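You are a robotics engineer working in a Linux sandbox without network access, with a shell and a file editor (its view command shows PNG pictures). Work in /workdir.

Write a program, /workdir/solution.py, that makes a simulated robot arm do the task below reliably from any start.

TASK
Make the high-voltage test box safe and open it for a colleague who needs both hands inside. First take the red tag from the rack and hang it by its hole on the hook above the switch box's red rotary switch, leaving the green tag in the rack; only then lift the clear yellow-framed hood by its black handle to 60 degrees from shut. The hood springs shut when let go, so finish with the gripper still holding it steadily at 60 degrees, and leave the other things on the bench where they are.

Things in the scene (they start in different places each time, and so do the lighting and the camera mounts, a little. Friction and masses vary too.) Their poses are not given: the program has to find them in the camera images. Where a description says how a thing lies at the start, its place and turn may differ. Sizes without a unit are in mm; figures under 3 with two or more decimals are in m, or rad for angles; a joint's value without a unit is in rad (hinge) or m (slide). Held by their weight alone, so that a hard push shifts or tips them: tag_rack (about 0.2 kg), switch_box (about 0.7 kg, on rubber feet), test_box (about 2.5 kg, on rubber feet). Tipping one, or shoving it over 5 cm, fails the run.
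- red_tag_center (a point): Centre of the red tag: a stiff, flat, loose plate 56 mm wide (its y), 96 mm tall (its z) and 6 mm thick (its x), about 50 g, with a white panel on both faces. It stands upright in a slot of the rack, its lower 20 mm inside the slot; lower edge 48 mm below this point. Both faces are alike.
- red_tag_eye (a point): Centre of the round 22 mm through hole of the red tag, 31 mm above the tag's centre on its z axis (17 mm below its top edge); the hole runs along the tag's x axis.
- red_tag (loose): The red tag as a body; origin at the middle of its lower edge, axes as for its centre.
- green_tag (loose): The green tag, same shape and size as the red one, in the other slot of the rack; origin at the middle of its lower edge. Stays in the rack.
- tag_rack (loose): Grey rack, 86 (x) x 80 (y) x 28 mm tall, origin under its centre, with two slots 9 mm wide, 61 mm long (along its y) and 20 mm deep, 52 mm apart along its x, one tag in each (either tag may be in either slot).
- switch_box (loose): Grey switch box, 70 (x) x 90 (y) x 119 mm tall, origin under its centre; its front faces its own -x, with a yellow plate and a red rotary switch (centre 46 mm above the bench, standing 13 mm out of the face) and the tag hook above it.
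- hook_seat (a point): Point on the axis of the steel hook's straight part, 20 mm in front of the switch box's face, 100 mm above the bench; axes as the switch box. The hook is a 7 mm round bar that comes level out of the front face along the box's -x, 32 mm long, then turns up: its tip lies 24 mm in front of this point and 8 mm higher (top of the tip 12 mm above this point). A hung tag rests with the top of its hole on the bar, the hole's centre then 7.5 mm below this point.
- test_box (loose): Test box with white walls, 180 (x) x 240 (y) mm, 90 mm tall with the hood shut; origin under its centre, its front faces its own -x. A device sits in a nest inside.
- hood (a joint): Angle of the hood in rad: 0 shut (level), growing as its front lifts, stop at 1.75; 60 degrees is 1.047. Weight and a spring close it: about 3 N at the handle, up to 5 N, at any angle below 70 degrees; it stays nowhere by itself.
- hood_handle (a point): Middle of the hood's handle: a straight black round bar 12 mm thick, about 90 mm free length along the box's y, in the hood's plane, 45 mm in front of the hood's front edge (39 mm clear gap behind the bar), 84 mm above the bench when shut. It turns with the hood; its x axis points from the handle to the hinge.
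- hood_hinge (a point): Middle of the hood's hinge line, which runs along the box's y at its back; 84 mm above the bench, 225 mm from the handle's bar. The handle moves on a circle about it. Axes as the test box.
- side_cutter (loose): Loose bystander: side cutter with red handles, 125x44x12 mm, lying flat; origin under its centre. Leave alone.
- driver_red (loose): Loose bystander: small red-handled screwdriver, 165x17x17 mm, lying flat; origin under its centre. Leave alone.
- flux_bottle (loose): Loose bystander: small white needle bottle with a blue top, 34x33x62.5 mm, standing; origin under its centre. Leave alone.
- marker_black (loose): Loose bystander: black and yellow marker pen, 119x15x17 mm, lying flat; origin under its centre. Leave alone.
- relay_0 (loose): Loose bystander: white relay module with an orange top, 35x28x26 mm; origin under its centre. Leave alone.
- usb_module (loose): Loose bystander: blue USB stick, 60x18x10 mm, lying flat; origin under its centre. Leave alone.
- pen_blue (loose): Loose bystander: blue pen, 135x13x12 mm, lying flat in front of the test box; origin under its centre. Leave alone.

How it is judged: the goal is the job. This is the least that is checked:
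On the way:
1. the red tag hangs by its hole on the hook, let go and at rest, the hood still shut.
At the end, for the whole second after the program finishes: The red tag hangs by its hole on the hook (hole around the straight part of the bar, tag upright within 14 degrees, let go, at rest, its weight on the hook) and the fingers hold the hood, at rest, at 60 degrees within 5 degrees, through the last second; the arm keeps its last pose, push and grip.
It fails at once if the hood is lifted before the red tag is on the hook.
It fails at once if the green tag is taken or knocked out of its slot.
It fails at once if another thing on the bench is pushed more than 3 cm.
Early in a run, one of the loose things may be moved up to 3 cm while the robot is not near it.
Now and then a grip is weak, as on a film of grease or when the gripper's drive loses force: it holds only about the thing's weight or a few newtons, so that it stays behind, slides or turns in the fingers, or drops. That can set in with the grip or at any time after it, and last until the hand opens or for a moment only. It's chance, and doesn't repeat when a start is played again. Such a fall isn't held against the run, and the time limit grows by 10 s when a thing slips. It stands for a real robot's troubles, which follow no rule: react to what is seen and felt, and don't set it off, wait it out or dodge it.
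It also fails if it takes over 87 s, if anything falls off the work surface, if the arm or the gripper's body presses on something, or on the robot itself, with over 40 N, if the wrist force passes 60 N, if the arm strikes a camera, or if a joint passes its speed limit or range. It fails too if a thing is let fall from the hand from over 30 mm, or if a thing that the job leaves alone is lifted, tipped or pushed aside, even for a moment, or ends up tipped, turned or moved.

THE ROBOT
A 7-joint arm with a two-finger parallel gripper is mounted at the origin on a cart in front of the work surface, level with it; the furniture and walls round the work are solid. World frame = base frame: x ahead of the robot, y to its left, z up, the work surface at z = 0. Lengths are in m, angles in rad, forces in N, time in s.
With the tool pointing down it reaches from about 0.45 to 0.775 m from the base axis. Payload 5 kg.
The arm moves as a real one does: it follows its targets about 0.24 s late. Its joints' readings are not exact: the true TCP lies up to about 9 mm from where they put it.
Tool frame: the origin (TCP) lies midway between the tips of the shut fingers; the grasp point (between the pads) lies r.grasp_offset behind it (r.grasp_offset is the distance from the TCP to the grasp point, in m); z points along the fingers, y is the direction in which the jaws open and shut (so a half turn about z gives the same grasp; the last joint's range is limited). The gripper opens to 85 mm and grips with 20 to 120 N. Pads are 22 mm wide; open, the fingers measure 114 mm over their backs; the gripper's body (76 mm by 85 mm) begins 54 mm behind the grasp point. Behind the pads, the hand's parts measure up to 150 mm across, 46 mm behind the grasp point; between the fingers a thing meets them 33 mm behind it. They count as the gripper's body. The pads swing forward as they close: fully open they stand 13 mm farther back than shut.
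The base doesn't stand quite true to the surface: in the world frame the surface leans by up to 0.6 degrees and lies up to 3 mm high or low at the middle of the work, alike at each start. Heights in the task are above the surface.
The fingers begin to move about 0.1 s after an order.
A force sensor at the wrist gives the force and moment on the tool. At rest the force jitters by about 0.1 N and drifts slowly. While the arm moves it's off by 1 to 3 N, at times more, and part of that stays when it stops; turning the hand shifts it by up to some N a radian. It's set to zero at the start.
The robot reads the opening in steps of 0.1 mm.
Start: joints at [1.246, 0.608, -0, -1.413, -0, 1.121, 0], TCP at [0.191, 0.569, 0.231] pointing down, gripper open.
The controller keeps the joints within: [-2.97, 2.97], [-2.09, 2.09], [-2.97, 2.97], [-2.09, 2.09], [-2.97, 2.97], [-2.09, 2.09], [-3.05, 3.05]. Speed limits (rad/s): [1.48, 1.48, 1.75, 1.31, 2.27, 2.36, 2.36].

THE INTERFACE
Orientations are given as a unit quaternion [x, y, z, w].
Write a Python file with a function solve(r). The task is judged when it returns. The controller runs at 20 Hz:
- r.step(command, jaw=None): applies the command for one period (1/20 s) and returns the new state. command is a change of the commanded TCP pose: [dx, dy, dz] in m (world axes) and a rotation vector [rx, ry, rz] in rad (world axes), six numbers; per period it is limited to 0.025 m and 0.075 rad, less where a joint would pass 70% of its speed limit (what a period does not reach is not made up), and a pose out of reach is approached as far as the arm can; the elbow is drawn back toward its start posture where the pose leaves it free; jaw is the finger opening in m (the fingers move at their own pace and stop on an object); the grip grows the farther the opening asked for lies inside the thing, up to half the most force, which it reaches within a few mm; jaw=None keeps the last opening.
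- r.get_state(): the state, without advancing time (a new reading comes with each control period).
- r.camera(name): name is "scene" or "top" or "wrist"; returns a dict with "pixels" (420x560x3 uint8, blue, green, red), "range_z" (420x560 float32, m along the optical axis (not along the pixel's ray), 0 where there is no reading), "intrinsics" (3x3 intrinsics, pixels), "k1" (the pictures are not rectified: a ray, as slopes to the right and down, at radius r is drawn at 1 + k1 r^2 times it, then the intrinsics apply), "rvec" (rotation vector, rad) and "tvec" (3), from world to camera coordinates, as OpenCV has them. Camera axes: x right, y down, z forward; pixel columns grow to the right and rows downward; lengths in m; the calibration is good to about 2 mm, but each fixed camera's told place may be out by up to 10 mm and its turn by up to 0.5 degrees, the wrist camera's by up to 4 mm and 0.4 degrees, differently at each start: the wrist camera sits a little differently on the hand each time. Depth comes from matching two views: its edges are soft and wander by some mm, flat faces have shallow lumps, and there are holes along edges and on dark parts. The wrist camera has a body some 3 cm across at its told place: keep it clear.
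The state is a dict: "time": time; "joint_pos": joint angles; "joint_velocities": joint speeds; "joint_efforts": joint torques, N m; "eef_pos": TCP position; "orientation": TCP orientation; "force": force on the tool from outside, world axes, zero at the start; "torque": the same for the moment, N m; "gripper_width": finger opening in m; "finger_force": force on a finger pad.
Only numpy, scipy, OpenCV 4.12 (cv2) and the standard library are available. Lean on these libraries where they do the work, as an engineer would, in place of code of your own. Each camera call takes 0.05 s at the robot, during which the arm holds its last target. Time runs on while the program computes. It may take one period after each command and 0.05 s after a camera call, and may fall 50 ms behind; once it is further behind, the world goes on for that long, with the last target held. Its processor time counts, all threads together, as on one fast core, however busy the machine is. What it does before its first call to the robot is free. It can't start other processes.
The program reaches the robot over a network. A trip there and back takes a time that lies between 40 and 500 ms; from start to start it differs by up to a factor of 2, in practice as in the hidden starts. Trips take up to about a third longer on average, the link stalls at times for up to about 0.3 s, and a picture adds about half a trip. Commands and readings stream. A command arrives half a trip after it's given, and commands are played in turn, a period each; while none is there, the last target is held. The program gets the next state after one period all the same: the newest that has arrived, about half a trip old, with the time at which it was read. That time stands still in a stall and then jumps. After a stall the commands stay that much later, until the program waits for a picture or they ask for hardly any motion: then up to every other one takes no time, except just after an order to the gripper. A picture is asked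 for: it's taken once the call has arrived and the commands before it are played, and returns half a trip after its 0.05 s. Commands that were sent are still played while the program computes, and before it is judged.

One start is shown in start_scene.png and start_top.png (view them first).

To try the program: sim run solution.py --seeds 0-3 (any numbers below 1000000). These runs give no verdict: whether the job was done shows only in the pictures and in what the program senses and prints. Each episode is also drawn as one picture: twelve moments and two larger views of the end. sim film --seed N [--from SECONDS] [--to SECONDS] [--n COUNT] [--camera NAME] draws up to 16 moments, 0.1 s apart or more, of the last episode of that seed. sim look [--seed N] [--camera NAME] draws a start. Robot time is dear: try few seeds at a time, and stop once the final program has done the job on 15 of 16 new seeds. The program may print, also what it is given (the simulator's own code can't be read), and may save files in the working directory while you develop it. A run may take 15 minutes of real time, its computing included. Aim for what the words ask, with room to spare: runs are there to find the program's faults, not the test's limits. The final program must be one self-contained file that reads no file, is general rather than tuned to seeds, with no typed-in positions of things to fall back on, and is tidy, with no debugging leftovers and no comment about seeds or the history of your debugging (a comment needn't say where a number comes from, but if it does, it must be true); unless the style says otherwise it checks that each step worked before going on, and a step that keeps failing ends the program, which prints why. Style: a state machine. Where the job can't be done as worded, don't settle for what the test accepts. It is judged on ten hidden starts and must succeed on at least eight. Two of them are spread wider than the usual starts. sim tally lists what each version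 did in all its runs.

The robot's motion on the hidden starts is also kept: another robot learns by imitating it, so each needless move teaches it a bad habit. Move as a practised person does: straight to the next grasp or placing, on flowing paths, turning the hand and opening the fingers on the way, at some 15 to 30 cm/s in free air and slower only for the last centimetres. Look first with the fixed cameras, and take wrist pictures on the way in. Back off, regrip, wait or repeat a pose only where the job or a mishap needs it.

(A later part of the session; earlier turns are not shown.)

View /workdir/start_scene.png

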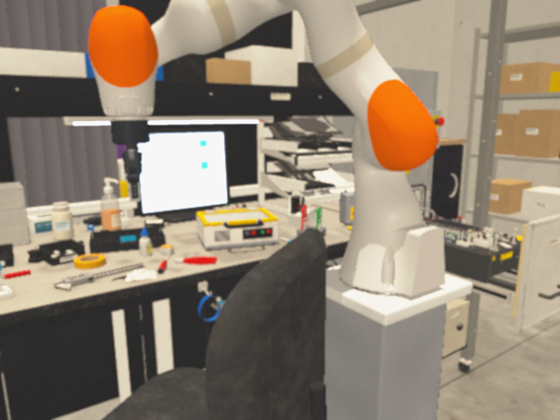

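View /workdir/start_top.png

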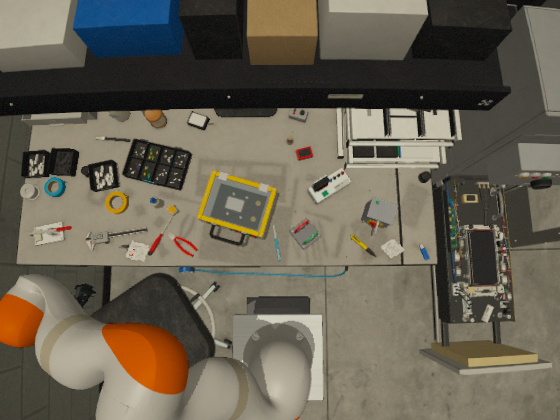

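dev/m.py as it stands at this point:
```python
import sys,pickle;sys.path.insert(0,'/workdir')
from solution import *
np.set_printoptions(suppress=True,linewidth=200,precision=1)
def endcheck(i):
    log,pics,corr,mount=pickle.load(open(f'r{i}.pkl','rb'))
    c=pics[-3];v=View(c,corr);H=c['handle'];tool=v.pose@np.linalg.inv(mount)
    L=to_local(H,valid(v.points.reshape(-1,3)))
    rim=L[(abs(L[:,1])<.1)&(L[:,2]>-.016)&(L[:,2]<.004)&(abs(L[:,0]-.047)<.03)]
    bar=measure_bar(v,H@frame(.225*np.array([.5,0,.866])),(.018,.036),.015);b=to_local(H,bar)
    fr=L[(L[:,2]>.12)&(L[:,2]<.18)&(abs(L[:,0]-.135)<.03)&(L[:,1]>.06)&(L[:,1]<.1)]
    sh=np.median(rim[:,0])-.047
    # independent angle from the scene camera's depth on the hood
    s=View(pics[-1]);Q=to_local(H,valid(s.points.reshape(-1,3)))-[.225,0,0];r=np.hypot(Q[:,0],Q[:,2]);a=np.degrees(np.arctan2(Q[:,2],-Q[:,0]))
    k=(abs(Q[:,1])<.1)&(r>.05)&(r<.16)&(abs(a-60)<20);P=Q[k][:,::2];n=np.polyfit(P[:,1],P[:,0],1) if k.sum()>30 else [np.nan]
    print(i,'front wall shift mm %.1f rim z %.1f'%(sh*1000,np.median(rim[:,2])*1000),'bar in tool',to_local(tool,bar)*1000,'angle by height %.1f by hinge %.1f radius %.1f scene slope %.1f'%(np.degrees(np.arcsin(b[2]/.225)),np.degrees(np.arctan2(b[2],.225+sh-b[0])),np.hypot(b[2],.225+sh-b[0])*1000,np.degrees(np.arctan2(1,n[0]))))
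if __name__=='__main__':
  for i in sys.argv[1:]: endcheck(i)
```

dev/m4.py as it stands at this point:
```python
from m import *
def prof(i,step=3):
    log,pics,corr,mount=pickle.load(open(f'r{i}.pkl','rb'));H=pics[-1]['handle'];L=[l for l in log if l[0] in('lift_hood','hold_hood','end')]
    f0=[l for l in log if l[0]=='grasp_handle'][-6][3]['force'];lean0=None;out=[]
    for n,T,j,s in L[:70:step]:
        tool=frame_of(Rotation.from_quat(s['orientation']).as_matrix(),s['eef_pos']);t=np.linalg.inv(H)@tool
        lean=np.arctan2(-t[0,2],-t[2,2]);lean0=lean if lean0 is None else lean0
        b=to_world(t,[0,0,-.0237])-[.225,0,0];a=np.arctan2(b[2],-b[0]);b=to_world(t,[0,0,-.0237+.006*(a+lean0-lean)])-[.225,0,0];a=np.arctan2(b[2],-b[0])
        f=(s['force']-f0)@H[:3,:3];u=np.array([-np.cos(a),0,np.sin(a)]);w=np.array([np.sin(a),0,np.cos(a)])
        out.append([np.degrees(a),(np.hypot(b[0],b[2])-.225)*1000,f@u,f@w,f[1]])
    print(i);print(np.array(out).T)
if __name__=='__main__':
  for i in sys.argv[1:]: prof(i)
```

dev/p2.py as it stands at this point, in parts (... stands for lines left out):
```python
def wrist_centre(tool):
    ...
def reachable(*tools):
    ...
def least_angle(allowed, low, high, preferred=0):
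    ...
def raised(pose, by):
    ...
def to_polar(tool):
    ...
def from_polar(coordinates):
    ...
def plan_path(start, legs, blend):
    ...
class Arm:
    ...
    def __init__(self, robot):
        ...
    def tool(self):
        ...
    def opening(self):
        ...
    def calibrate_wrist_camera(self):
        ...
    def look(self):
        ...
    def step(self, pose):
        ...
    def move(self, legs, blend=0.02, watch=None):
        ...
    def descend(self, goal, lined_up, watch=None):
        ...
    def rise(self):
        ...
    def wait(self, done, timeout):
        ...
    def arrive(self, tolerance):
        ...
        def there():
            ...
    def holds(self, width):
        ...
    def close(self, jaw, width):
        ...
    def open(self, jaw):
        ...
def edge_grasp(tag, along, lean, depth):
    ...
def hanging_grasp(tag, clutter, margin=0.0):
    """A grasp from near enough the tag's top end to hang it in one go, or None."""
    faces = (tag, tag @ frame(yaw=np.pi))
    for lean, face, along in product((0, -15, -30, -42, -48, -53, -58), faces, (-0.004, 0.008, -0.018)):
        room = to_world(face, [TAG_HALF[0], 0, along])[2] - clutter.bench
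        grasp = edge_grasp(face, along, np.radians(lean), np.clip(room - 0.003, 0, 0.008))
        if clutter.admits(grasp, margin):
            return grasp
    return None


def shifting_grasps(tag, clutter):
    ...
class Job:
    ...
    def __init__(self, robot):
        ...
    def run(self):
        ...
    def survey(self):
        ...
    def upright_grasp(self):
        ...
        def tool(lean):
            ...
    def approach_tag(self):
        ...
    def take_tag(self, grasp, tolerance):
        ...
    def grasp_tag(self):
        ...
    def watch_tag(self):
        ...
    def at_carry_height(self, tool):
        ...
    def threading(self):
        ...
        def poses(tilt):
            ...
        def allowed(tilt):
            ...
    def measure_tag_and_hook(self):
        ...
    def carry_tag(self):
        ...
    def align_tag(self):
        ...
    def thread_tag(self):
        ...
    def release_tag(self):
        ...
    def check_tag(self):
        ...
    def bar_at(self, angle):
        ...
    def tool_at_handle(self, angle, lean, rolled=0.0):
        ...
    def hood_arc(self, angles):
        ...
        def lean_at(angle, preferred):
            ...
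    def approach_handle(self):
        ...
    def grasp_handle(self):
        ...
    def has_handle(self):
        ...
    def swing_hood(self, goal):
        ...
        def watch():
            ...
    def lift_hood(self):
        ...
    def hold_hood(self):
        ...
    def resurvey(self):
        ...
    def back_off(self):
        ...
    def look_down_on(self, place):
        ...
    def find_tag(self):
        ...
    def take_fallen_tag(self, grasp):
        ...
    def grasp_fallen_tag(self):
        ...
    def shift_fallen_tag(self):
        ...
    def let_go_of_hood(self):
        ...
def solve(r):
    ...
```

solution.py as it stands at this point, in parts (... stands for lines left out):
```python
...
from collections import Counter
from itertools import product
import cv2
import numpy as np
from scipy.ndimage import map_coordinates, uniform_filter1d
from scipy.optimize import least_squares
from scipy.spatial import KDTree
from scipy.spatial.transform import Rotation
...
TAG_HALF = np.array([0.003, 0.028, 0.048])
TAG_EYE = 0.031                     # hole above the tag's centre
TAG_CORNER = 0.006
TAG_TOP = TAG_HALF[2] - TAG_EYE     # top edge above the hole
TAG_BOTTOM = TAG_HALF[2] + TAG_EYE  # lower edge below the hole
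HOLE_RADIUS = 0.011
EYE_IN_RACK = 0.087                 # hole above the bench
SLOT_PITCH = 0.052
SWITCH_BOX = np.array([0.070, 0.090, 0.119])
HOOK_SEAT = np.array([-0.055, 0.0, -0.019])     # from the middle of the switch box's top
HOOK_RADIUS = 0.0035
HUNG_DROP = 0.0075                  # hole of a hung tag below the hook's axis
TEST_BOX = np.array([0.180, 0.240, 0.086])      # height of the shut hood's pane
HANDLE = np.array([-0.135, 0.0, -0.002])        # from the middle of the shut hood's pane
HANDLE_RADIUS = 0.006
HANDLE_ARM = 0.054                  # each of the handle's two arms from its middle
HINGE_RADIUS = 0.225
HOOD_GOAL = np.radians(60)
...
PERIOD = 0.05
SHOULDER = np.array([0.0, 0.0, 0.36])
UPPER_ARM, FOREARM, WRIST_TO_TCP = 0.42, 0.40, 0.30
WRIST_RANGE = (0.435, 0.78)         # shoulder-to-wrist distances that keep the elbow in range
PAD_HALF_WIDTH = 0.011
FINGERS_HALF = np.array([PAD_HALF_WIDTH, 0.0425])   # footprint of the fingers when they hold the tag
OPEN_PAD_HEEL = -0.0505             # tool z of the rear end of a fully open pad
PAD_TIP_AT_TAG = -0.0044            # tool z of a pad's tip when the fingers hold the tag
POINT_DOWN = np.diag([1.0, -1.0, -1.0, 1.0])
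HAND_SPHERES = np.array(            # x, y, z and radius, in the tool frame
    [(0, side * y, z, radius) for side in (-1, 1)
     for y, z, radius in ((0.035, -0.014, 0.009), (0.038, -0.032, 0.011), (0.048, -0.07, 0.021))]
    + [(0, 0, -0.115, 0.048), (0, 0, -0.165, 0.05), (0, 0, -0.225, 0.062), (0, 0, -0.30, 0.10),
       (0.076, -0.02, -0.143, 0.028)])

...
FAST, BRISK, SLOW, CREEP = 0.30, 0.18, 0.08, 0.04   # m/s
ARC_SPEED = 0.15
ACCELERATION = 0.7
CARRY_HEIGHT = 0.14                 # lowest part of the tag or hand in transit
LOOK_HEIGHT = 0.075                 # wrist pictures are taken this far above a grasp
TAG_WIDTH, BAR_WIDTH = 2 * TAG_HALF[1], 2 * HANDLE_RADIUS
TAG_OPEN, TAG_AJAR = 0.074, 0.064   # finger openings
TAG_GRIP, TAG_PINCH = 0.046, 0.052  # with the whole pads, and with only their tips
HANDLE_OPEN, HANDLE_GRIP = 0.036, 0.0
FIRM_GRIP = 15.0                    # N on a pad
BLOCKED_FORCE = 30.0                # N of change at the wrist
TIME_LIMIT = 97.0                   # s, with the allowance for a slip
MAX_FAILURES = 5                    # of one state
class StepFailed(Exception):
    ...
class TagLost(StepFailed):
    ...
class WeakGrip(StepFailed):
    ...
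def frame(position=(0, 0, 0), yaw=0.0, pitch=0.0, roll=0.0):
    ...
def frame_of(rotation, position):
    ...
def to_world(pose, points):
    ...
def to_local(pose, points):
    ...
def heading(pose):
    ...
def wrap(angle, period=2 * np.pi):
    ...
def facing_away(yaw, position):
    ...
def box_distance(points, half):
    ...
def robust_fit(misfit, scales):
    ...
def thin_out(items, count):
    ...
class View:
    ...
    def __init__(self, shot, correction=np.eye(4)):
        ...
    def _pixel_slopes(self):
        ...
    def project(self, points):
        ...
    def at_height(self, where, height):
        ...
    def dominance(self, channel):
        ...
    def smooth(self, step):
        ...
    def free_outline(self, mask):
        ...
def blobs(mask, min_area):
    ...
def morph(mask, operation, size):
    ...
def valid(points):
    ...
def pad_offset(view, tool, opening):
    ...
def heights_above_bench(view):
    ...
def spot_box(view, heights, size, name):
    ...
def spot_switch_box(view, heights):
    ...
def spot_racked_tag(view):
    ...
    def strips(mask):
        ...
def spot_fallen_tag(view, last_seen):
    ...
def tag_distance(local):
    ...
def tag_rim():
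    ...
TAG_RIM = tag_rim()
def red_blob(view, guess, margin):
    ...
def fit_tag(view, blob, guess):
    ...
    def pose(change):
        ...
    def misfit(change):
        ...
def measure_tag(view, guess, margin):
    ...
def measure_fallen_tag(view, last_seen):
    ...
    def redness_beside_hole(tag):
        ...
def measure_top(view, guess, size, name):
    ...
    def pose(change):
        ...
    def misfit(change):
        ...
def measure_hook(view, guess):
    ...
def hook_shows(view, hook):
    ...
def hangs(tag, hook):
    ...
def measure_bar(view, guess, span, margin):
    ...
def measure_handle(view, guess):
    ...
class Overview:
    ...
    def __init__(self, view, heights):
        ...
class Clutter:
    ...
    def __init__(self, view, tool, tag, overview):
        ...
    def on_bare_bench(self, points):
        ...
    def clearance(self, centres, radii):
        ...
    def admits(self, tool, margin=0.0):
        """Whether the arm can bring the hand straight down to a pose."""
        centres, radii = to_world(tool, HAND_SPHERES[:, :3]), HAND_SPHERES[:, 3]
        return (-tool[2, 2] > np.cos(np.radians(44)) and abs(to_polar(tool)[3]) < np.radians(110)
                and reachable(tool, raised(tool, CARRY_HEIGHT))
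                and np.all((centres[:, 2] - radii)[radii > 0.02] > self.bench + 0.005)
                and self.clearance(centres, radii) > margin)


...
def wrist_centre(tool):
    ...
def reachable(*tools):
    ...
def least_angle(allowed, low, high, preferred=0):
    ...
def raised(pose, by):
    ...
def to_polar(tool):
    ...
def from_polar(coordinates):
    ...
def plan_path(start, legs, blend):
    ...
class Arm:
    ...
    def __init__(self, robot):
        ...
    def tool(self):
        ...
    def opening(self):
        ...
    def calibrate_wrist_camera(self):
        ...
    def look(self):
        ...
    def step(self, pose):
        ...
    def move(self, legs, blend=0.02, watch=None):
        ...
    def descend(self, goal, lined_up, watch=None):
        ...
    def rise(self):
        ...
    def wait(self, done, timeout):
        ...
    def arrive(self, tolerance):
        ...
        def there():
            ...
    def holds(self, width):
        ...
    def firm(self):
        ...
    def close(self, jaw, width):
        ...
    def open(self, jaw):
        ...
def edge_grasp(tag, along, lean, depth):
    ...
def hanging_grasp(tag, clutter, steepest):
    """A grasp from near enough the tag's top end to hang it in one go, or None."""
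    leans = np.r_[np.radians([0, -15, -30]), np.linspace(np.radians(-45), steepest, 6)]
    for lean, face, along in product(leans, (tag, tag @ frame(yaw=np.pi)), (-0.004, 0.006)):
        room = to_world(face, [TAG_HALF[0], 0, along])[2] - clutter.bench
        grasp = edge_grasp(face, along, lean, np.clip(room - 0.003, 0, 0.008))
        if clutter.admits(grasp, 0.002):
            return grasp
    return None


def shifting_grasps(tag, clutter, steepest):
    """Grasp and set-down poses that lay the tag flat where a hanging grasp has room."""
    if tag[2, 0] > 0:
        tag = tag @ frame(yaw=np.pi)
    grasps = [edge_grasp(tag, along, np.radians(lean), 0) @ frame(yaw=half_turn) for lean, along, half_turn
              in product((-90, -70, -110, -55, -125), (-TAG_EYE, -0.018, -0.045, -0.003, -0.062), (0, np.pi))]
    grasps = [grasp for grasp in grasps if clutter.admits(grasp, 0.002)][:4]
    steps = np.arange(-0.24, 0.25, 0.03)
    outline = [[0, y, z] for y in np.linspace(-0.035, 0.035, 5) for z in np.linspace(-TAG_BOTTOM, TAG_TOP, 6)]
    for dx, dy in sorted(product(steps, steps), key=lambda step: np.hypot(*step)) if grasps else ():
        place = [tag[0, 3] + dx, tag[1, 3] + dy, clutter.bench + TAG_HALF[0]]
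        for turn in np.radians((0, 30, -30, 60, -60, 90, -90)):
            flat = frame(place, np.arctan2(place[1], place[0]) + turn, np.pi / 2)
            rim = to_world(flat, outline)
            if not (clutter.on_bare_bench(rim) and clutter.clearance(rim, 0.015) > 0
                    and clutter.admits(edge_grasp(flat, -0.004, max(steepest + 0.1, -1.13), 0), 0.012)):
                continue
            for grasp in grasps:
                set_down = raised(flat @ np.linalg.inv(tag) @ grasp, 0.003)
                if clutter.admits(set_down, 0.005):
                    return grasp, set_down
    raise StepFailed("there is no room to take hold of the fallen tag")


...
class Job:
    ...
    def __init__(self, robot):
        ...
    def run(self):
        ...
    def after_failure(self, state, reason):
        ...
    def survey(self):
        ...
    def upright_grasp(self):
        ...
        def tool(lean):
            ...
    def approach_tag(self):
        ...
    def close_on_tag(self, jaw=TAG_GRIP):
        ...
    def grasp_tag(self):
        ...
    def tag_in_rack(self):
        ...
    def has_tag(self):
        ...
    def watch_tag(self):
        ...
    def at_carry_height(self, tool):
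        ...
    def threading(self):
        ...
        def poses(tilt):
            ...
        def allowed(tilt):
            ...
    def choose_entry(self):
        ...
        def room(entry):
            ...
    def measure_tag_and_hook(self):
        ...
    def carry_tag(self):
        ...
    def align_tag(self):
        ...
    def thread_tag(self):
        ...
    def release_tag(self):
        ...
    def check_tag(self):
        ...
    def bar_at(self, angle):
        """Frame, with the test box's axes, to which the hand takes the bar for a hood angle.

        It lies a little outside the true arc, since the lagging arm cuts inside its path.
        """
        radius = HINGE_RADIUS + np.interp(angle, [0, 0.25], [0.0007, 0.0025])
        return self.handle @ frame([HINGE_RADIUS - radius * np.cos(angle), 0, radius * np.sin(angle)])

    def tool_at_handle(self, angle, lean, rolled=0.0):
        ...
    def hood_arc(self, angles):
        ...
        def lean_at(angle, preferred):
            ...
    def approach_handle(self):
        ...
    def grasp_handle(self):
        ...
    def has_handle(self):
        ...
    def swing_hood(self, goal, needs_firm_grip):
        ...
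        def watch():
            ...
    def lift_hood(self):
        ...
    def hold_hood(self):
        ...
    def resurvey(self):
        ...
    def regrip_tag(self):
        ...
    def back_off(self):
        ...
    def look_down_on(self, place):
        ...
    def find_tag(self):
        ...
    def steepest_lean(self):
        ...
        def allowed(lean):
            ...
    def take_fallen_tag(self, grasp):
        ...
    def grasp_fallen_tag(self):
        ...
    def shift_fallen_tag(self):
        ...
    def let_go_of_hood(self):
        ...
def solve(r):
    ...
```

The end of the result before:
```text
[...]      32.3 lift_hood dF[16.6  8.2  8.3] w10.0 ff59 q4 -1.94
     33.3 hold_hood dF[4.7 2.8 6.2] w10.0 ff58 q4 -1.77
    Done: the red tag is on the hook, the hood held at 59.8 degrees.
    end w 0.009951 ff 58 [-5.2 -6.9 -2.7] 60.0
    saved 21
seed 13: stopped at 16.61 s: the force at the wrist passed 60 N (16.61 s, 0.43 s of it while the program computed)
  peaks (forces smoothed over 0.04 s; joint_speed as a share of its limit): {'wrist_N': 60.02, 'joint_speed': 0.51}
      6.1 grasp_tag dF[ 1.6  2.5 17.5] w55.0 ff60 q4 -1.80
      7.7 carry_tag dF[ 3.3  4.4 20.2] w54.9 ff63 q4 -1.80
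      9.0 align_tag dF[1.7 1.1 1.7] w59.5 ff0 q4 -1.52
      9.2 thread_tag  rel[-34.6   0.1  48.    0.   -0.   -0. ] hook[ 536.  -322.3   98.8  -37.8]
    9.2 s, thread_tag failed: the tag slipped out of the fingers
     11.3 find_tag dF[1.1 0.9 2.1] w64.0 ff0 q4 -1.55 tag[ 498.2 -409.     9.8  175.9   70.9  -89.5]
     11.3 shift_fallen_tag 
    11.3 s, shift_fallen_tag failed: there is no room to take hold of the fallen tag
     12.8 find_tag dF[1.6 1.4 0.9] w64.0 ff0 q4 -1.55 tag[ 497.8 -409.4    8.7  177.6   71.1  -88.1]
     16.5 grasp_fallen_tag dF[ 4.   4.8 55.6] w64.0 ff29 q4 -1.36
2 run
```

```bash
cd /workdir; python3 - <<'E'
exec(open('dev/ed.py').read())
between("    for lean, face, along in product(leans","        if clutter.admits(grasp, 0.002):",'''    faces = (tag, tag @ frame(yaw=np.pi))
    for lean, face, along, depth in product(leans, faces, (-0.004, 0.006), (0.008, 0.003, 0, -0.0015)):
        grasp = edge_grasp(face, along, lean, depth)
''')
between("    grasps = [edge_grasp(tag, along","    grasps = [grasp for",'''    grasps = [edge_grasp(tag, along, np.radians(lean), depth) @ frame(yaw=half_turn)
              for depth, lean, along, half_turn in product((0, -0.0015), (-90, -70, -110, -55, -125),
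                                                           (-TAG_EYE, -0.018, -0.045, -0.003, -0.062), (0, np.pi))]
''')
rep("""                and np.all((centres""","""                and to_world(tool, FINGER_TIPS)[:, 2].min() > self.bench + 0.001
                and np.all((centres""")
rep("POINT_DOWN = np","FINGER_TIPS = np.array([(x * PAD_HALF_WIDTH, y * 0.036, PAD_TIP_AT_TAG) for x in (-1, 1) for y in (-1, 1)])\nPOINT_DOWN = np")
rep("[0.0007, 0.0025]","[0.0005, 0.002]")
save()
E
cd dev; python3 t5.py r11.pkl r12.pkl r13.pkl r14.pkl r16.pkl r17.pkl r18.pkl r19.pkl r20.pkl r21.pkl; python3 m.py 15 19 20 21; python3 m4.py 15 19;cat ../solution.py
```

```text
r11.pkl shift -77.0 0.13433623313903809
r11.pkl shift -77.0 0.13952851295471191
r12.pkl none -65.0 0.21552658081054688
r12.pkl shift -65.0 0.13652372360229492
r13.pkl hang -77.0 0.009403705596923828
r13.pkl hang -77.0 0.011334896087646484
r14.pkl shift -77.0 0.043531179428100586
r14.pkl shift -77.0 0.053273677825927734
r16.pkl none -65.0 0.22172760963439941
r16.pkl shift -65.0 0.129014253616333
r17.pkl shift -77.0 0.1383359432220459
r17.pkl hang -77.0 0.004701852798461914
r18.pkl shift -77.0 0.031752586364746094
r18.pkl hang -77.0 0.004457235336303711
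r19.pkl none -65.0 0.22097444534301758
r19.pkl shift -65.0 0.05439591407775879
r20.pkl shift -77.0 0.06653714179992676
r20.pkl hang -77.0 0.009929656982421875
r21.pkl hang -77.0 0.008127450942993164
15 front wall shift mm 1.8 rim z -8.9 bar in tool [  0.6   0.5 -15.9] angle by height 60.9 by hinge 59.6 radius 228.1 scene slope 120.9
19 front wall shift mm 0.9 rim z -9.4 bar in tool [  0.6   0.3 -16.5] angle by height 61.1 by hinge 59.7 radius 228.1 scene slope 121.7
20 front wall shift mm 2.1 rim z -8.7 bar in tool [  0.5   0.2 -16. ] angle by height 61.0 by hinge 59.4 radius 228.7 scene slope 117.9
21 front wall shift mm 0.5 rim z -9.0 bar in tool [  0.5   0.2 -16.6] angle by height 61.3 by hinge 59.8 radius 228.3 scene slope 121.0
15
[[ 0.   0.   0.4  2.   5.1  9.5 14.  19.8 25.2 30.4 33.6 34.8  0.   0.1  1.2  3.6  7.7 12.3 17.8 22.8 23.7 33.5 36.2 39.7]
 [ 0.7  0.7  0.7  0.8  1.   1.1  1.3  1.4  1.4  1.7  2.2  2.4  0.5  0.5  0.6  0.7  0.9  1.   1.2  1.3  1.3  1.5  1.8  1.8]
 [-1.6 -1.4 -3.  -3.1 -4.8 -3.6 -2.6 -0.5  2.3  9.4 -3.8  2.5 -1.6 -2.2 -3.1 -4.2 -5.1 -4.9 -3.1 -1.4  0.4  0.9 -8.9 -3.5]
 [ 1.4  1.6 -4.2 -5.1 -6.8 -4.4 -4.5 -4.9 -4.4 -3.9 -4.3 -4.5  1.6 -1.7 -4.1 -6.  -5.7 -7.1 -4.5 -6.5 -4.6 -4.7 -6.5 -7.9]
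 [-0.  -0.3 -0.5 -0.5 -1.2 -3.2 -4.2 -5.7 -0.5 -1.2 -0.4  0.7  0.5  0.2 -0.4 -1.  -2.8 -3.5 -4.4 -4.2 -4.  -5.1 -3.7 -7.4]]
19
[[-0.  -0.   0.3  1.9  5.   9.7 14.8 19.8 25.2 30.6 33.6 34.8  0.   0.2  1.4  4.1  8.  12.6 18.1 23.4 28.8 33.9 39.6 45.3]
 [ 0.9  0.8  0.9  1.   1.1  1.2  1.3  1.4  1.4  1.8  2.2  2.5  0.5  0.5  0.6  0.8  0.8  1.   1.2  1.3  1.4  1.4  1.4  1.4]
 [-1.7 -1.5 -3.2 -3.3 -4.7 -3.3 -3.7 -4.   3.2 16.6 -3.9  2.5 -1.9 -2.7 -4.4 -4.5 -6.5 -7.2 -3.3 -3.1  2.1  1.2  3.9 10.4]
 [ 1.   1.4 -3.6 -5.1 -6.4 -4.2 -5.1 -5.2 -4.2 -3.2 -0.1 -3.9  1.3 -2.4 -4.  -6.  -6.6 -6.5 -5.3 -6.3 -5.2 -6.1 -4.8 -4.4]
 [-0.1  0.   0.6  0.2  1.5 -0.1 -2.  -4.5  0.1 -0.8  0.7  1.1  0.1  0.6 -0.1 -1.4 -1.2 -5.2 -4.7 -6.  -5.4 -6.  -5.8 -6. ]]
"""Hang the red tag on the switch box's hook, then lift the test box's hood and hold it.

The top camera gives rough places; wrist pictures on the way in refine them. The tag is
gripped across its width, which leaves its hole free, and is steered by the hole and the
hook as seen in one and the same picture. The hood's round handle turns between the pads
while the hand carries it along the arc about the hinge.

Frames are 4x4 matrices in the world; lengths are in m, angles in rad.
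"""
from collections import Counter
from itertools import product

import cv2
import numpy as np
from scipy.ndimage import map_coordinates, uniform_filter1d
from scipy.optimize import least_squares
from scipy.spatial import KDTree
from scipy.spatial.transform import Rotation

cv2.setNumThreads(1)

# The things. The tag's frame lies at the centre of its hole.
TAG_HALF = np.array([0.003, 0.028, 0.048])
TAG_EYE = 0.031                     # hole above the tag's centre
TAG_CORNER = 0.006
TAG_TOP = TAG_HALF[2] - TAG_EYE     # top edge above the hole
TAG_BOTTOM = TAG_HALF[2] + TAG_EYE  # lower edge below the hole
HOLE_RADIUS = 0.011
EYE_IN_RACK = 0.087                 # hole above the bench
SLOT_PITCH = 0.052
SWITCH_BOX = np.array([0.070, 0.090, 0.119])
HOOK_SEAT = np.array([-0.055, 0.0, -0.019])     # from the middle of the switch box's top
HOOK_RADIUS = 0.0035
HUNG_DROP = 0.0075                  # hole of a hung tag below the hook's axis
TEST_BOX = np.array([0.180, 0.240, 0.086])      # height of the shut hood's pane
HANDLE = np.array([-0.135, 0.0, -0.002])        # from the middle of the shut hood's pane
HANDLE_RADIUS = 0.006
HANDLE_ARM = 0.054                  # each of the handle's two arms from its middle
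HINGE_RADIUS = 0.225
HOOD_GOAL = np.radians(60)

# The robot.
PERIOD = 0.05
SHOULDER = np.array([0.0, 0.0, 0.36])
UPPER_ARM, FOREARM, WRIST_TO_TCP = 0.42, 0.40, 0.30
WRIST_RANGE = (0.435, 0.78)         # shoulder-to-wrist distances that keep the elbow in range
PAD_HALF_WIDTH = 0.011
FINGERS_HALF = np.array([PAD_HALF_WIDTH, 0.0425])   # footprint of the fingers when they hold the tag
OPEN_PAD_HEEL = -0.0505             # tool z of the rear end of a fully open pad
PAD_TIP_AT_TAG = -0.0044            # tool z of a pad's tip when the fingers hold the tag
FINGER_TIPS = np.array([(x * PAD_HALF_WIDTH, y * 0.036, PAD_TIP_AT_TAG) for x in (-1, 1) for y in (-1, 1)])
POINT_DOWN = np.diag([1.0, -1.0, -1.0, 1.0])
HAND_SPHERES = np.array(            # x, y, z and radius, in the tool frame
    [(0, side * y, z, radius) for side in (-1, 1)
     for y, z, radius in ((0.035, -0.014, 0.009), (0.038, -0.032, 0.011), (0.048, -0.07, 0.021))]
    + [(0, 0, -0.115, 0.048), (0, 0, -0.165, 0.05), (0, 0, -0.225, 0.062), (0, 0, -0.30, 0.10),
       (0.076, -0.02, -0.143, 0.028)])

# The job.
FAST, BRISK, SLOW, CREEP = 0.30, 0.18, 0.08, 0.04   # m/s
ARC_SPEED = 0.15
ACCELERATION = 0.7
CARRY_HEIGHT = 0.14                 # lowest part of the tag or hand in transit
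LOOK_HEIGHT = 0.075                 # wrist pictures are taken this far above a grasp
TAG_WIDTH, BAR_WIDTH = 2 * TAG_HALF[1], 2 * HANDLE_RADIUS
TAG_OPEN, TAG_AJAR = 0.074, 0.064   # finger openings
TAG_GRIP, TAG_PINCH = 0.046, 0.052  # with the whole pads, and with only their tips
HANDLE_OPEN, HANDLE_GRIP = 0.036, 0.0
FIRM_GRIP = 15.0                    # N on a pad
BLOCKED_FORCE = 30.0                # N of change at the wrist
TIME_LIMIT = 97.0                   # s, with the allowance for a slip
MAX_FAILURES = 5                    # of one state


class StepFailed(Exception):
    """A step did not work out; the message says why."""


class TagLost(StepFailed):
    """The tag is no longer between the fingers."""


class WeakGrip(StepFailed):
    """The thing is between the fingers, but they hardly press on it."""


# ---------------------------------------------------------------- geometry

def frame(position=(0, 0, 0), yaw=0.0, pitch=0.0, roll=0.0):
    return frame_of(Rotation.from_euler("ZYX", [yaw, pitch, roll]).as_matrix(), position)


def frame_of(rotation, position):
    result = np.eye(4)
    result[:3, :3], result[:3, 3] = rotation, position
    return result


def to_world(pose, points):
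    return np.asarray(points) @ pose[:3, :3].T + pose[:3, 3]


def to_local(pose, points):
    return (np.asarray(points) - pose[:3, 3]) @ pose[:3, :3]


def heading(pose):
    """Yaw of a frame, taken from its y axis so that pitch does not matter."""
    return np.arctan2(-pose[0, 1], pose[1, 1])


def wrap(angle, period=2 * np.pi):
    return (angle + period / 2) % period - period / 2


def facing_away(yaw, position):
    """Of yaw and its half turn, the one that points away from the robot."""
    azimuth = np.arctan2(position[1], position[0])
    return azimuth + wrap(yaw - azimuth, np.pi)


def box_distance(points, half):
    """Signed distance from a centred box of any dimension."""
    excess = np.abs(points) - half
    return np.linalg.norm(np.maximum(excess, 0), axis=-1) + np.minimum(excess.max(axis=-1), 0)


def robust_fit(misfit, scales):
    """Least squares from zero, giving ever less weight to outliers; misfit is in units of its noise."""
    change = np.zeros(len(scales))
    for loss, width in (("soft_l1", 4), ("cauchy", 1)):
        fit = least_squares(lambda x: misfit(x * scales), change, loss=loss, f_scale=width, ftol=1e-4, max_nfev=30)
        change = fit.x
    return change * scales, fit.fun


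def thin_out(items, count):
    return items[::max(1, len(items) // count)]


# ---------------------------------------------------------------- pictures

class View:
    """One picture, with a world point behind every pixel (NaN where depth is missing)."""

    _slopes = {}

    def __init__(self, shot, correction=np.eye(4)):
        self.bgr = shot["pixels"]
        self.depth = np.where(shot["range_z"] > 0, shot["range_z"], np.nan).astype(np.float32)
        self.matrix = np.asarray(shot["intrinsics"], float)
        self.k1 = shot["k1"]
        rotation = Rotation.from_rotvec(np.array(shot["rvec"])).as_matrix()
        self.pose = np.linalg.inv(frame_of(rotation, shot["tvec"])) @ correction
        self.origin = self.pose[:3, 3]
        self.rays = self._pixel_slopes() @ self.pose[:3, :3].T.astype(np.float32)
        self.points = self.rays * self.depth[..., None] + self.origin.astype(np.float32)

    def _pixel_slopes(self):
        key = (self.k1, self.matrix.tobytes())
        if key not in self._slopes:
            height, width = self.depth.shape
            x, y = cv2.initInverseRectificationMap(
                self.matrix, np.array([self.k1, 0, 0, 0]), None, np.eye(3), (width, height), cv2.CV_32FC1)
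            self._slopes[key] = np.dstack([x, y, np.ones_like(x)])
        return self._slopes[key]

    def project(self, points):
        local = to_local(self.pose, points)
        slopes = local[:, :2] / local[:, 2:]
        slopes *= 1 + self.k1 * (slopes ** 2).sum(axis=1, keepdims=True)
        return slopes * self.matrix[[0, 1], [0, 1]] + self.matrix[:2, 2]

    def at_height(self, where, height):
        """Where the rays of the chosen pixels meet a level plane."""
        rays = self.rays[where]
        return self.origin + rays * ((height - self.origin[2]) / rays[:, 2:])

    def dominance(self, channel):
        """How far one colour channel (0 blue, 1 green, 2 red) outweighs the other two."""
        planes = list(cv2.split(self.bgr))
        own = planes.pop(channel).astype(np.float32)
        return (own - np.maximum(*planes)) / (own + 10)

    def smooth(self, step):
        """Pixels with a depth reading and no larger step in depth next to them."""
        depth, window = np.nan_to_num(self.depth), np.ones((3, 3), np.uint8)
        nearest = cv2.erode(np.where(depth > 0, depth, np.float32(9)), window)
        return (depth > 0) & (cv2.dilate(depth, window) - nearest < step)

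    def free_outline(self, mask):
        """Pixels (u, v) of a blob's outline, less those cut by the frame or by nearer things."""
        contours, _ = cv2.findContours(mask.astype(np.uint8), cv2.RETR_EXTERNAL, cv2.CHAIN_APPROX_NONE)
        u, v = np.vstack(contours)[:, 0].T
        depth = np.nan_to_num(self.depth, nan=9.0)
        window = np.ones((15, 15), np.uint8)
        own = cv2.erode(np.where(mask, depth, np.float32(9)), window)[v, u]
        other = cv2.erode(np.where(mask, np.float32(9), depth), window)[v, u]
        height, width = mask.shape
        keep = (other > own - 0.003) & (u > 2) & (v > 2) & (u < width - 3) & (v < height - 3)
        return np.c_[u, v][keep]


def blobs(mask, min_area):
    count, labels, stats, _ = cv2.connectedComponentsWithStats(mask.astype(np.uint8))
    return [labels == i for i in range(1, count) if stats[i, cv2.CC_STAT_AREA] >= min_area]


def morph(mask, operation, size):
    return cv2.morphologyEx(mask.astype(np.uint8), operation, np.ones((size, size), np.uint8)) > 0


def valid(points):
    return points[np.isfinite(points[:, 0])].astype(float)


def pad_offset(view, tool, opening):
    """Error of the wrist camera's told place, in tool axes, from the two open pads it sees."""
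    points = to_local(tool, valid(view.points[view.depth < 0.2]))
    offsets = []
    for side in (-1, 1):
        x, y, z = (points * [1, side, 1]).T
        pad = (z > -0.044) & (z < -0.022) & (np.abs(y - opening / 2) < 0.012)
        if pad.sum() < 100:
            raise StepFailed("the wrist camera does not see the finger pads")
        edge = np.percentile(x[pad], 90)
        face = np.median(y[pad & (x < edge - 0.004) & (x > edge - 0.014) & (y < opening / 2 + 0.006)])
        rim = (y > face + 0.0015) & (y < face + 0.005)
        edge = np.median(x[pad & rim])
        heel = np.median(z[rim & (np.abs(x - edge + 0.005) < 0.003) & (np.abs(z - OPEN_PAD_HEEL) < 0.008)])
        offsets.append([edge - PAD_HALF_WIDTH, side * (face - opening / 2), heel - OPEN_PAD_HEEL])
    if not np.all(np.abs(offsets) < 0.008):
        raise StepFailed("the finger pads do not look as expected")
    return np.mean(offsets, axis=0)


# ---------------------------------------------------------------- rough places, from the top camera

def heights_above_bench(view):
    """Height of every pixel above the fitted bench plane; NaN outside the arm's reach."""
    x, y, z = np.moveaxis(view.points, -1, 0)
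    within = (x > 0.2) & (np.hypot(x, y) < 0.9)
    bench = thin_out(valid(view.points[within & (np.abs(z) < 0.04)]), 2000)
    if len(bench) < 200:
        raise StepFailed("the bench is not in view")
    design = np.c_[bench[:, :2], np.ones(len(bench))]
    near = np.ones(len(bench), bool)
    for band in (0.015, 0.008, 0.005, 0.005):
        a, b, c = np.linalg.lstsq(design[near], bench[near, 2], rcond=None)[0]
        near = np.abs(design @ [a, b, c] - bench[:, 2]) < band
    return np.where(within, z - (a * x + b * y + c), np.nan)


def spot_box(view, heights, size, name):
    """Frame at the middle of the flat top that best matches a box, its front toward the robot."""
    tops = morph(np.abs(heights - size[2]) < 0.014, cv2.MORPH_OPEN, 3)
    found = []
    for blob in blobs(tops, 100):
        centre, sides, angle = cv2.minAreaRect(view.points[blob][:, :2].astype(np.float32))
        yaw = np.radians(angle + (90 if sides[0] > sides[1] else 0))
        misfit = np.abs(np.sort(sides) / size[:2] - 1).sum() + 20 * abs(np.median(heights[blob]) - size[2])
        found.append((misfit, centre, yaw))
    misfit, centre, yaw = min(found, default=(np.inf, None, None))
    if misfit > 0.55:
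        raise StepFailed(f"the {name} is not in the top picture")
    return frame([*centre, size[2]], facing_away(yaw, centre))


def spot_switch_box(view, heights):
    """The switch box's top is nearly square, so its red switch settles which side is the front."""
    top = spot_box(view, heights, SWITCH_BOX, "switch box")
    red = to_local(top, view.at_height(view.dominance(2) > 0.35, 0.046))[:, :2]
    red = red[np.linalg.norm(red, axis=1) < 0.062]
    if len(red) < 4:
        return top
    back = -np.median(red, axis=0)
    return top @ frame(yaw=np.round(np.arctan2(back[1], back[0]) / (np.pi / 2)) * np.pi / 2)


def spot_racked_tag(view):
    """The red tag is the red strip that stands one slot away from a like green strip.

    Returns its frame, and how far along that frame's x the green tag stands.
    """
    def strips(mask):
        for blob in blobs(morph(mask, cv2.MORPH_CLOSE, 3), 15):
            points = view.at_height(blob, EYE_IN_RACK)[:, :2]
< truncated lines 323-905 >
...elf.back_off

    def tag_in_rack(self):
        return np.linalg.norm(self.tag[:3, 3] - self.racked_tag[:3, 3]) < 0.008

    def has_tag(self):
        pressed = self.arm.opening > TAG_WIDTH - 0.002 or self.arm.state["finger_force"] > 2
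        return self.arm.jaw in (TAG_GRIP, TAG_PINCH) and pressed

    def watch_tag(self):
        if not self.has_tag():
            raise TagLost("the tag slipped out of the fingers")
        self.tag = self.arm.tool @ self.tag_in_hand
        if self.tag_in_rack() and not self.arm.firm:
            raise WeakGrip("the grip on the tag went weak")

    def at_carry_height(self, tool):
        return raised(tool, CARRY_HEIGHT - to_world(tool @ self.tag_in_hand, TAG_RIM)[:, 2].min())

    def threading(self):
        """Tool poses that lead the hole over the hook's upturned tip and down along its bar.

        The tag is held upright unless the way it sits in the hand calls for its top to tilt to the box.
        """
        def poses(tilt):
            ahead, yaw = self.entry
            toward, away = max(0, np.sin(tilt)), max(0, -np.sin(tilt))
            end = -0.003 - HOLE_RADIUS * toward
            bend = min(-0.012, end - 0.005)
            hole_top = HOLE_RADIUS * np.cos(tilt) - TAG_HALF[0] * (toward + away)
            way = [(-ahead - TAG_BOTTOM * away, 0.011 + 0.007 * toward, yaw), (-0.026, 0.0085, yaw),
                   (bend, 0.0015 - (bend + 0.012) * 2 / 3, yaw / 2), (end, HOOK_RADIUS + 0.003 - hole_top, 0)]
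            return [self.hook @ frame([x, 0, z], turn, tilt) @ np.linalg.inv(self.tag_in_hand) for x, z, turn in way]

        def allowed(tilt):
            entry, *_, seat = poses(tilt)
            lean_over_box = -seat[:3, 2] @ self.hook[:3, 0]
            return reachable(entry, seat) and -0.42 < lean_over_box < 0.22

        return poses(least_angle(allowed, -15, 62))

    def choose_entry(self):
        """Come down square in front of the hook, or closer and askew if the green tag is in the way."""
        green = to_world(self.racked_tag, [[self.green_offset, y, 0] for y in np.linspace(-1, 1, 15) * TAG_HALF[1]])

        def room(entry):
            ahead, yaw = entry
            fingers = self.hook @ frame([-ahead, 0, 0], yaw)
            gap = box_distance(to_local(fingers, green)[:, :2], FINGERS_HALF).min() - TAG_HALF[0]
            return min(gap, 0.005)

        return max([(ahead, yaw) for yaw in (0.0, 0.15, -0.15, 0.3, -0.3, 0.4, -0.4) for ahead in (0.040, 0.035)],
                   key=room)

    def measure_tag_and_hook(self):
        view, tool = self.arm.look()
        self.watch_tag()
        self.tag = measure_tag(view, tool @ self.tag_in_hand, 0.04)
        self.tag_in_hand = np.linalg.inv(tool) @ self.tag
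        self.hook = measure_hook(view, self.hook)
        return view

    def carry_tag(self):
        lifted, above = self.at_carry_height(self.arm.target), self.at_carry_height(self.threading()[0])
        legs = [(lifted, FAST), (above, FAST)]
        if lifted[2, 3] > self.arm.target[2, 3] + 0.02:
            legs.insert(0, (raised(self.arm.target, 0.02), SLOW))
        self.arm.move(legs, blend=0.04, watch=self.watch_tag)
        return self.align_tag

    def align_tag(self):
        if not hook_shows(self.measure_tag_and_hook(), self.hook):
            raise StepFailed("no hook shows in front of the switch box")
        self.entry = self.choose_entry()
        entry = self.threading()[0]
        self.arm.descend(entry, self.at_carry_height(entry)[2, 3] - entry[2, 3] - 0.018, self.watch_tag)
        return self.thread_tag

    def thread_tag(self):
        self.measure_tag_and_hook()
        entry, *onward = self.threading()
        self.arm.move([(entry, SLOW)] + [(pose, CREEP) for pose in onward], blend=0.004, watch=self.watch_tag)
        self.arm.arrive(0.005)
        self.measure_tag_and_hook()
        x, y, z = to_local(self.hook, self.tag[:3, 3])
        if not (-0.019 < x < 0.012 and np.hypot(y, z) < HUNG_DROP + 0.0025):
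            raise StepFailed("the tag's hole is not round the hook")
        return self.release_tag

    def release_tag(self):
        self.arm.open(TAG_AJAR)
        self.arm.move([(raised(self.arm.target, 0.07), BRISK)])
        return self.check_tag

    def check_tag(self):
        view, _ = self.arm.look()
        self.hook = measure_hook(view, self.hook)
        self.tag = measure_tag(view, self.hook @ frame([0, 0, -HUNG_DROP]), 0.03)
        self.tag_hung = hangs(self.tag, self.hook)
        if not self.tag_hung:
            raise StepFailed("the tag does not hang on the hook")
        return self.approach_handle

    # -- the hood

    def bar_at(self, angle):
        """Frame, with the test box's axes, to which the hand takes the bar for a hood angle.

        It lies a little outside the true arc, since the lagging arm cuts inside its path.
        """
        radius = HINGE_RADIUS + np.interp(angle, [0, 0.25], [0.0005, 0.002])
        return self.handle @ frame([HINGE_RADIUS - radius * np.cos(angle), 0, radius * np.sin(angle)])

    def tool_at_handle(self, angle, lean, rolled=0.0):
        """Tool pose with the bar between the pads; a positive lean brings the wrist over the box."""
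        grasp = self.bar_at(angle) @ frame(pitch=lean) @ frame([0, 0, rolled - 0.005], np.pi / 2)
        return grasp @ self.arm.grasp_to_tcp

    def hood_arc(self, angles):
        """Tool poses for hood angles.

        The hand leans back as the hood rises, which puts one finger under the bar. The bar
        turns against the hand and so rolls along that finger's pad, toward its tip.
        """
        def lean_at(angle, preferred):
            return least_angle(lambda lean: reachable(self.tool_at_handle(angle, lean)), -25, 25, preferred)

        first = lean_at(0, 0)
        leans = np.interp(angles, [0, HOOD_GOAL], [first, lean_at(HOOD_GOAL, -15)])
        return [self.tool_at_handle(angle, lean, self.bar_slide + HANDLE_RADIUS * (angle + first - lean))
                for angle, lean in zip(angles, leans)]

    def approach_handle(self):
        self.hood_angle = self.bar_slide = 0.0
        above = raised(self.hood_arc([0])[0], LOOK_HEIGHT + 0.005)
        self.arm.jaw = HANDLE_OPEN
        self.arm.move([(raised(above, 0.03), FAST), (above, BRISK)], blend=0.04)
        view, _ = self.arm.look()
        self.handle = measure_handle(view, self.handle)
        return self.grasp_handle

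    def grasp_handle(self):
        self.arm.descend(self.hood_arc([0])[0], 0.042)
        self.arm.arrive(0.008)
        self.arm.close(HANDLE_GRIP, BAR_WIDTH)
        return self.lift_hood

    def has_handle(self):
        return self.arm.opening > BAR_WIDTH / 2

    def swing_hood(self, goal, needs_firm_grip):
        """Carry the handle along its arc, as long as it stays in the fingers and moves freely."""
        arm = self.arm
        force = arm.state["force"]
        angles = np.linspace(self.hood_angle, goal, 41)[1:]
        poses = self.hood_arc(angles)
        places = np.array(poses)[:, :3, 3]

        def watch():
            self.hood_angle = angles[np.argmin(np.linalg.norm(places - arm.target[:3, 3], axis=1))]
            if not self.has_handle():
                raise StepFailed("the handle slipped out of the fingers")
            if np.linalg.norm(arm.state["force"] - force) > BLOCKED_FORCE:
                raise StepFailed("the hood is blocked")
            if needs_firm_grip and not arm.firm:
                raise WeakGrip("the grip on the handle went weak")

        arm.move([(pose, ARC_SPEED if 0.08 < angle < HOOD_GOAL - 0.04 else SLOW)
                  for angle, pose in zip(angles, poses)], blend=0.008, watch=watch)

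    def lift_hood(self):
        self.swing_hood(HOOD_GOAL, needs_firm_grip=True)
        return self.hold_hood

    def hold_hood(self):
        """See where the bar is: its place on the arc gives the hood's angle, its place on the pads any slip."""
        arm = self.arm
        arm.arrive(0.003)
        view, tool = arm.look()
        if not (arm.holds(BAR_WIDTH) and arm.firm):
            raise StepFailed("the hand has no firm hold of the handle")
        meant = self.bar_at(self.hood_angle)
        bar = measure_bar(view, meant, (0.018, 0.036), 0.02)
        back, _, up = to_local(self.handle, bar)
        self.measured_angle = np.arctan2(up, HINGE_RADIUS - back)
        slide = to_local(tool, bar)[2] - to_local(arm.target, meant[:3, 3])[2]
        if abs(slide) < 0.004 and abs(self.measured_angle - HOOD_GOAL) < np.radians(2):
            return None
        self.bar_slide += slide
        if abs(self.bar_slide) > 0.010:
            raise StepFailed("the handle has slipped too far along the pads")
        if abs(slide) < 0.001 and np.isclose(self.hood_angle, HOOD_GOAL):
            raise StepFailed("the hood is not at the angle the hand took it to")
        return self.lift_hood

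    # -- mishaps

    def resurvey(self):
        """Swing the arm out of the top camera's way and look again for what is needed next."""
        arm = self.arm
        arm.rise()
        azimuth = np.radians(-35 if self.tag_hung else 35)
        aside = from_polar(np.array([[0.5, azimuth, 0.25, 0, 0, 0]]))[0]
        arm.move([(raised(arm.target, 0.03), BRISK), (aside, FAST)], blend=0.03)
        arm.arrive(0.03)
        view = View(arm.robot.camera("top"))
        heights = heights_above_bench(view)
        if self.tag_hung:
            self.handle = spot_box(view, heights, TEST_BOX, "test box") @ frame(HANDLE)
            return self.approach_handle
        self.hook = spot_switch_box(view, heights) @ frame(HOOK_SEAT)
        if self.has_tag():
            return self.carry_tag
        try:
            self.tag, self.green_offset = spot_racked_tag(view)
            return self.approach_tag
        except StepFailed:
            self.tag = spot_fallen_tag(view, self.tag)
            return self.find_tag

    def regrip_tag(self):
        """Let the tag settle back in its slot and take hold of it again."""
        arm = self.arm
        self.tag = self.racked_tag
        arm.jaw = TAG_OPEN
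        arm.move([(self.upright_grasp(), SLOW)])
        arm.open(TAG_OPEN)
        view, _ = arm.look()
        self.tag = self.racked_tag = measure_tag(view, self.tag, 0.02)
        arm.move([(self.upright_grasp(), SLOW)])
        arm.arrive(0.004)
        self.close_on_tag()
        return self.carry_tag

    def back_off(self):
        """Draw the tag back along the hook, to thread it afresh."""
        here = self.arm.target[:3, 3]
        entry, *onward = self.threading()
        behind = [pose for pose in onward if (pose[:3, 3] - here) @ self.hook[:3, 0] < -0.003]
        self.arm.move([(pose, CREEP) for pose in behind[::-1] + [entry]], blend=0.004, watch=self.watch_tag)
        return self.thread_tag

    def look_down_on(self, place):
        """A wrist picture from high enough to show a fallen tag and what stands round it."""
        azimuth = np.arctan2(place[1], place[0])
        turn = np.clip(to_polar(self.arm.target)[3], -0.6, 0.6)
        farthest = min(0.72, (self.overview.overhang - 0.13) / np.cos(azimuth))
        radius = np.clip(np.hypot(*place[:2]) - 0.02, 0.42, farthest)
        self.arm.move([(from_polar(np.array([[radius, azimuth, 0.19, turn, 0, 0]]))[0], BRISK)])
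        self.arm.arrive(0.01)
        return self.arm.look()

    def find_tag(self):
        """See whether a tag that is not in the hand is on the hook, in the rack or lying about."""
        self.arm.open(TAG_AJAR)
        self.arm.rise()
        view, tool = self.look_down_on(self.tag[:3, 3])
        for place in (self.racked_tag, self.hook):
            try:
                tag = measure_tag(view, place, 0.03)
            except StepFailed:
                continue
            if tag[2, 2] > 0.9 and np.linalg.norm(tag[:3, 3] - place[:3, 3]) < 0.04:
                self.tag = tag
                if place is self.racked_tag:
                    self.racked_tag = tag
                    return self.grasp_tag
                self.hook = measure_hook(view, self.hook)
                self.tag_hung = hangs(self.tag, self.hook)
                return self.approach_handle if self.tag_hung else self.grasp_tag
        self.tag = measure_fallen_tag(view, self.tag)
        self.clutter = Clutter(view, tool, self.tag, self.overview)
        in_one_go = hanging_grasp(self.tag, self.clutter, self.steepest_lean()) is not None
        return self.grasp_fallen_tag if in_one_go else self.shift_fallen_tag

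    def steepest_lean(self):
        """How far the hand may lean off the tag's plane: the tag's tilt plus the hand's at the hook."""
        def allowed(lean):
            return reachable(self.hook @ frame([-0.055, 0, 0.005], pitch=lean) @ POINT_DOWN)

        return least_angle(allowed, -22, 12, preferred=-22) - np.radians(55)

    def take_fallen_tag(self, grasp):
        """Pick the tag up, correcting the grasp by a close picture, since its edge is so low."""
        arm = self.arm
        over = raised(grasp, CARRY_HEIGHT + 0.02 - grasp[2, 3])
        arm.move([(over, BRISK), (raised(grasp, 0.05), BRISK)], blend=0.03)
        arm.arrive(0.005)
        view, _ = arm.look()
        seen = fit_tag(view, red_blob(view, self.tag, 0.015), self.tag)
        grasp = seen @ np.linalg.inv(self.tag) @ grasp
        self.tag = seen
        arm.descend(grasp, 0.02)
        arm.arrive(0.002)
        self.close_on_tag(TAG_PINCH)

    def grasp_fallen_tag(self):
        grasp = hanging_grasp(self.tag, self.clutter, self.steepest_lean())
        if self.tag[:3, 1] @ grasp[:3, 1] > 0:
            self.tag = self.tag @ frame(yaw=np.pi)      # both faces are alike: x is to point at the box
        self.take_fallen_tag(grasp)
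        return self.carry_tag

    def shift_fallen_tag(self):
        arm = self.arm
        grasp, set_down = shifting_grasps(self.tag, self.clutter, self.steepest_lean())
        self.take_fallen_tag(grasp)
        arm.move([(self.at_carry_height(arm.target), BRISK), (self.at_carry_height(set_down), BRISK),
                  (raised(set_down, 0.02), BRISK), (set_down, CREEP)], blend=0.03, watch=self.watch_tag)
        arm.arrive(0.003)
        return self.find_tag

    def let_go_of_hood(self):
        """Lower the hood if it is still in the fingers, and open them for a new grasp.

        The lowering pauses while the finger tips are still clear of a handle that has dropped,
        and ends just short of shut, so that the hand cannot press the hood down.
        """
        try:
            for angle in (0.17, 0.07):
                if self.has_handle() and self.hood_angle > angle:
                    self.swing_hood(angle, needs_firm_grip=False)
                    self.arm.arrive(0.005)
        except StepFailed as reason:
            print(f"While lowering the hood: {reason}")
        self.arm.open(HANDLE_OPEN)
        self.arm.rise()
        return self.approach_handle


def solve(r):
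    Job(r).run()
```

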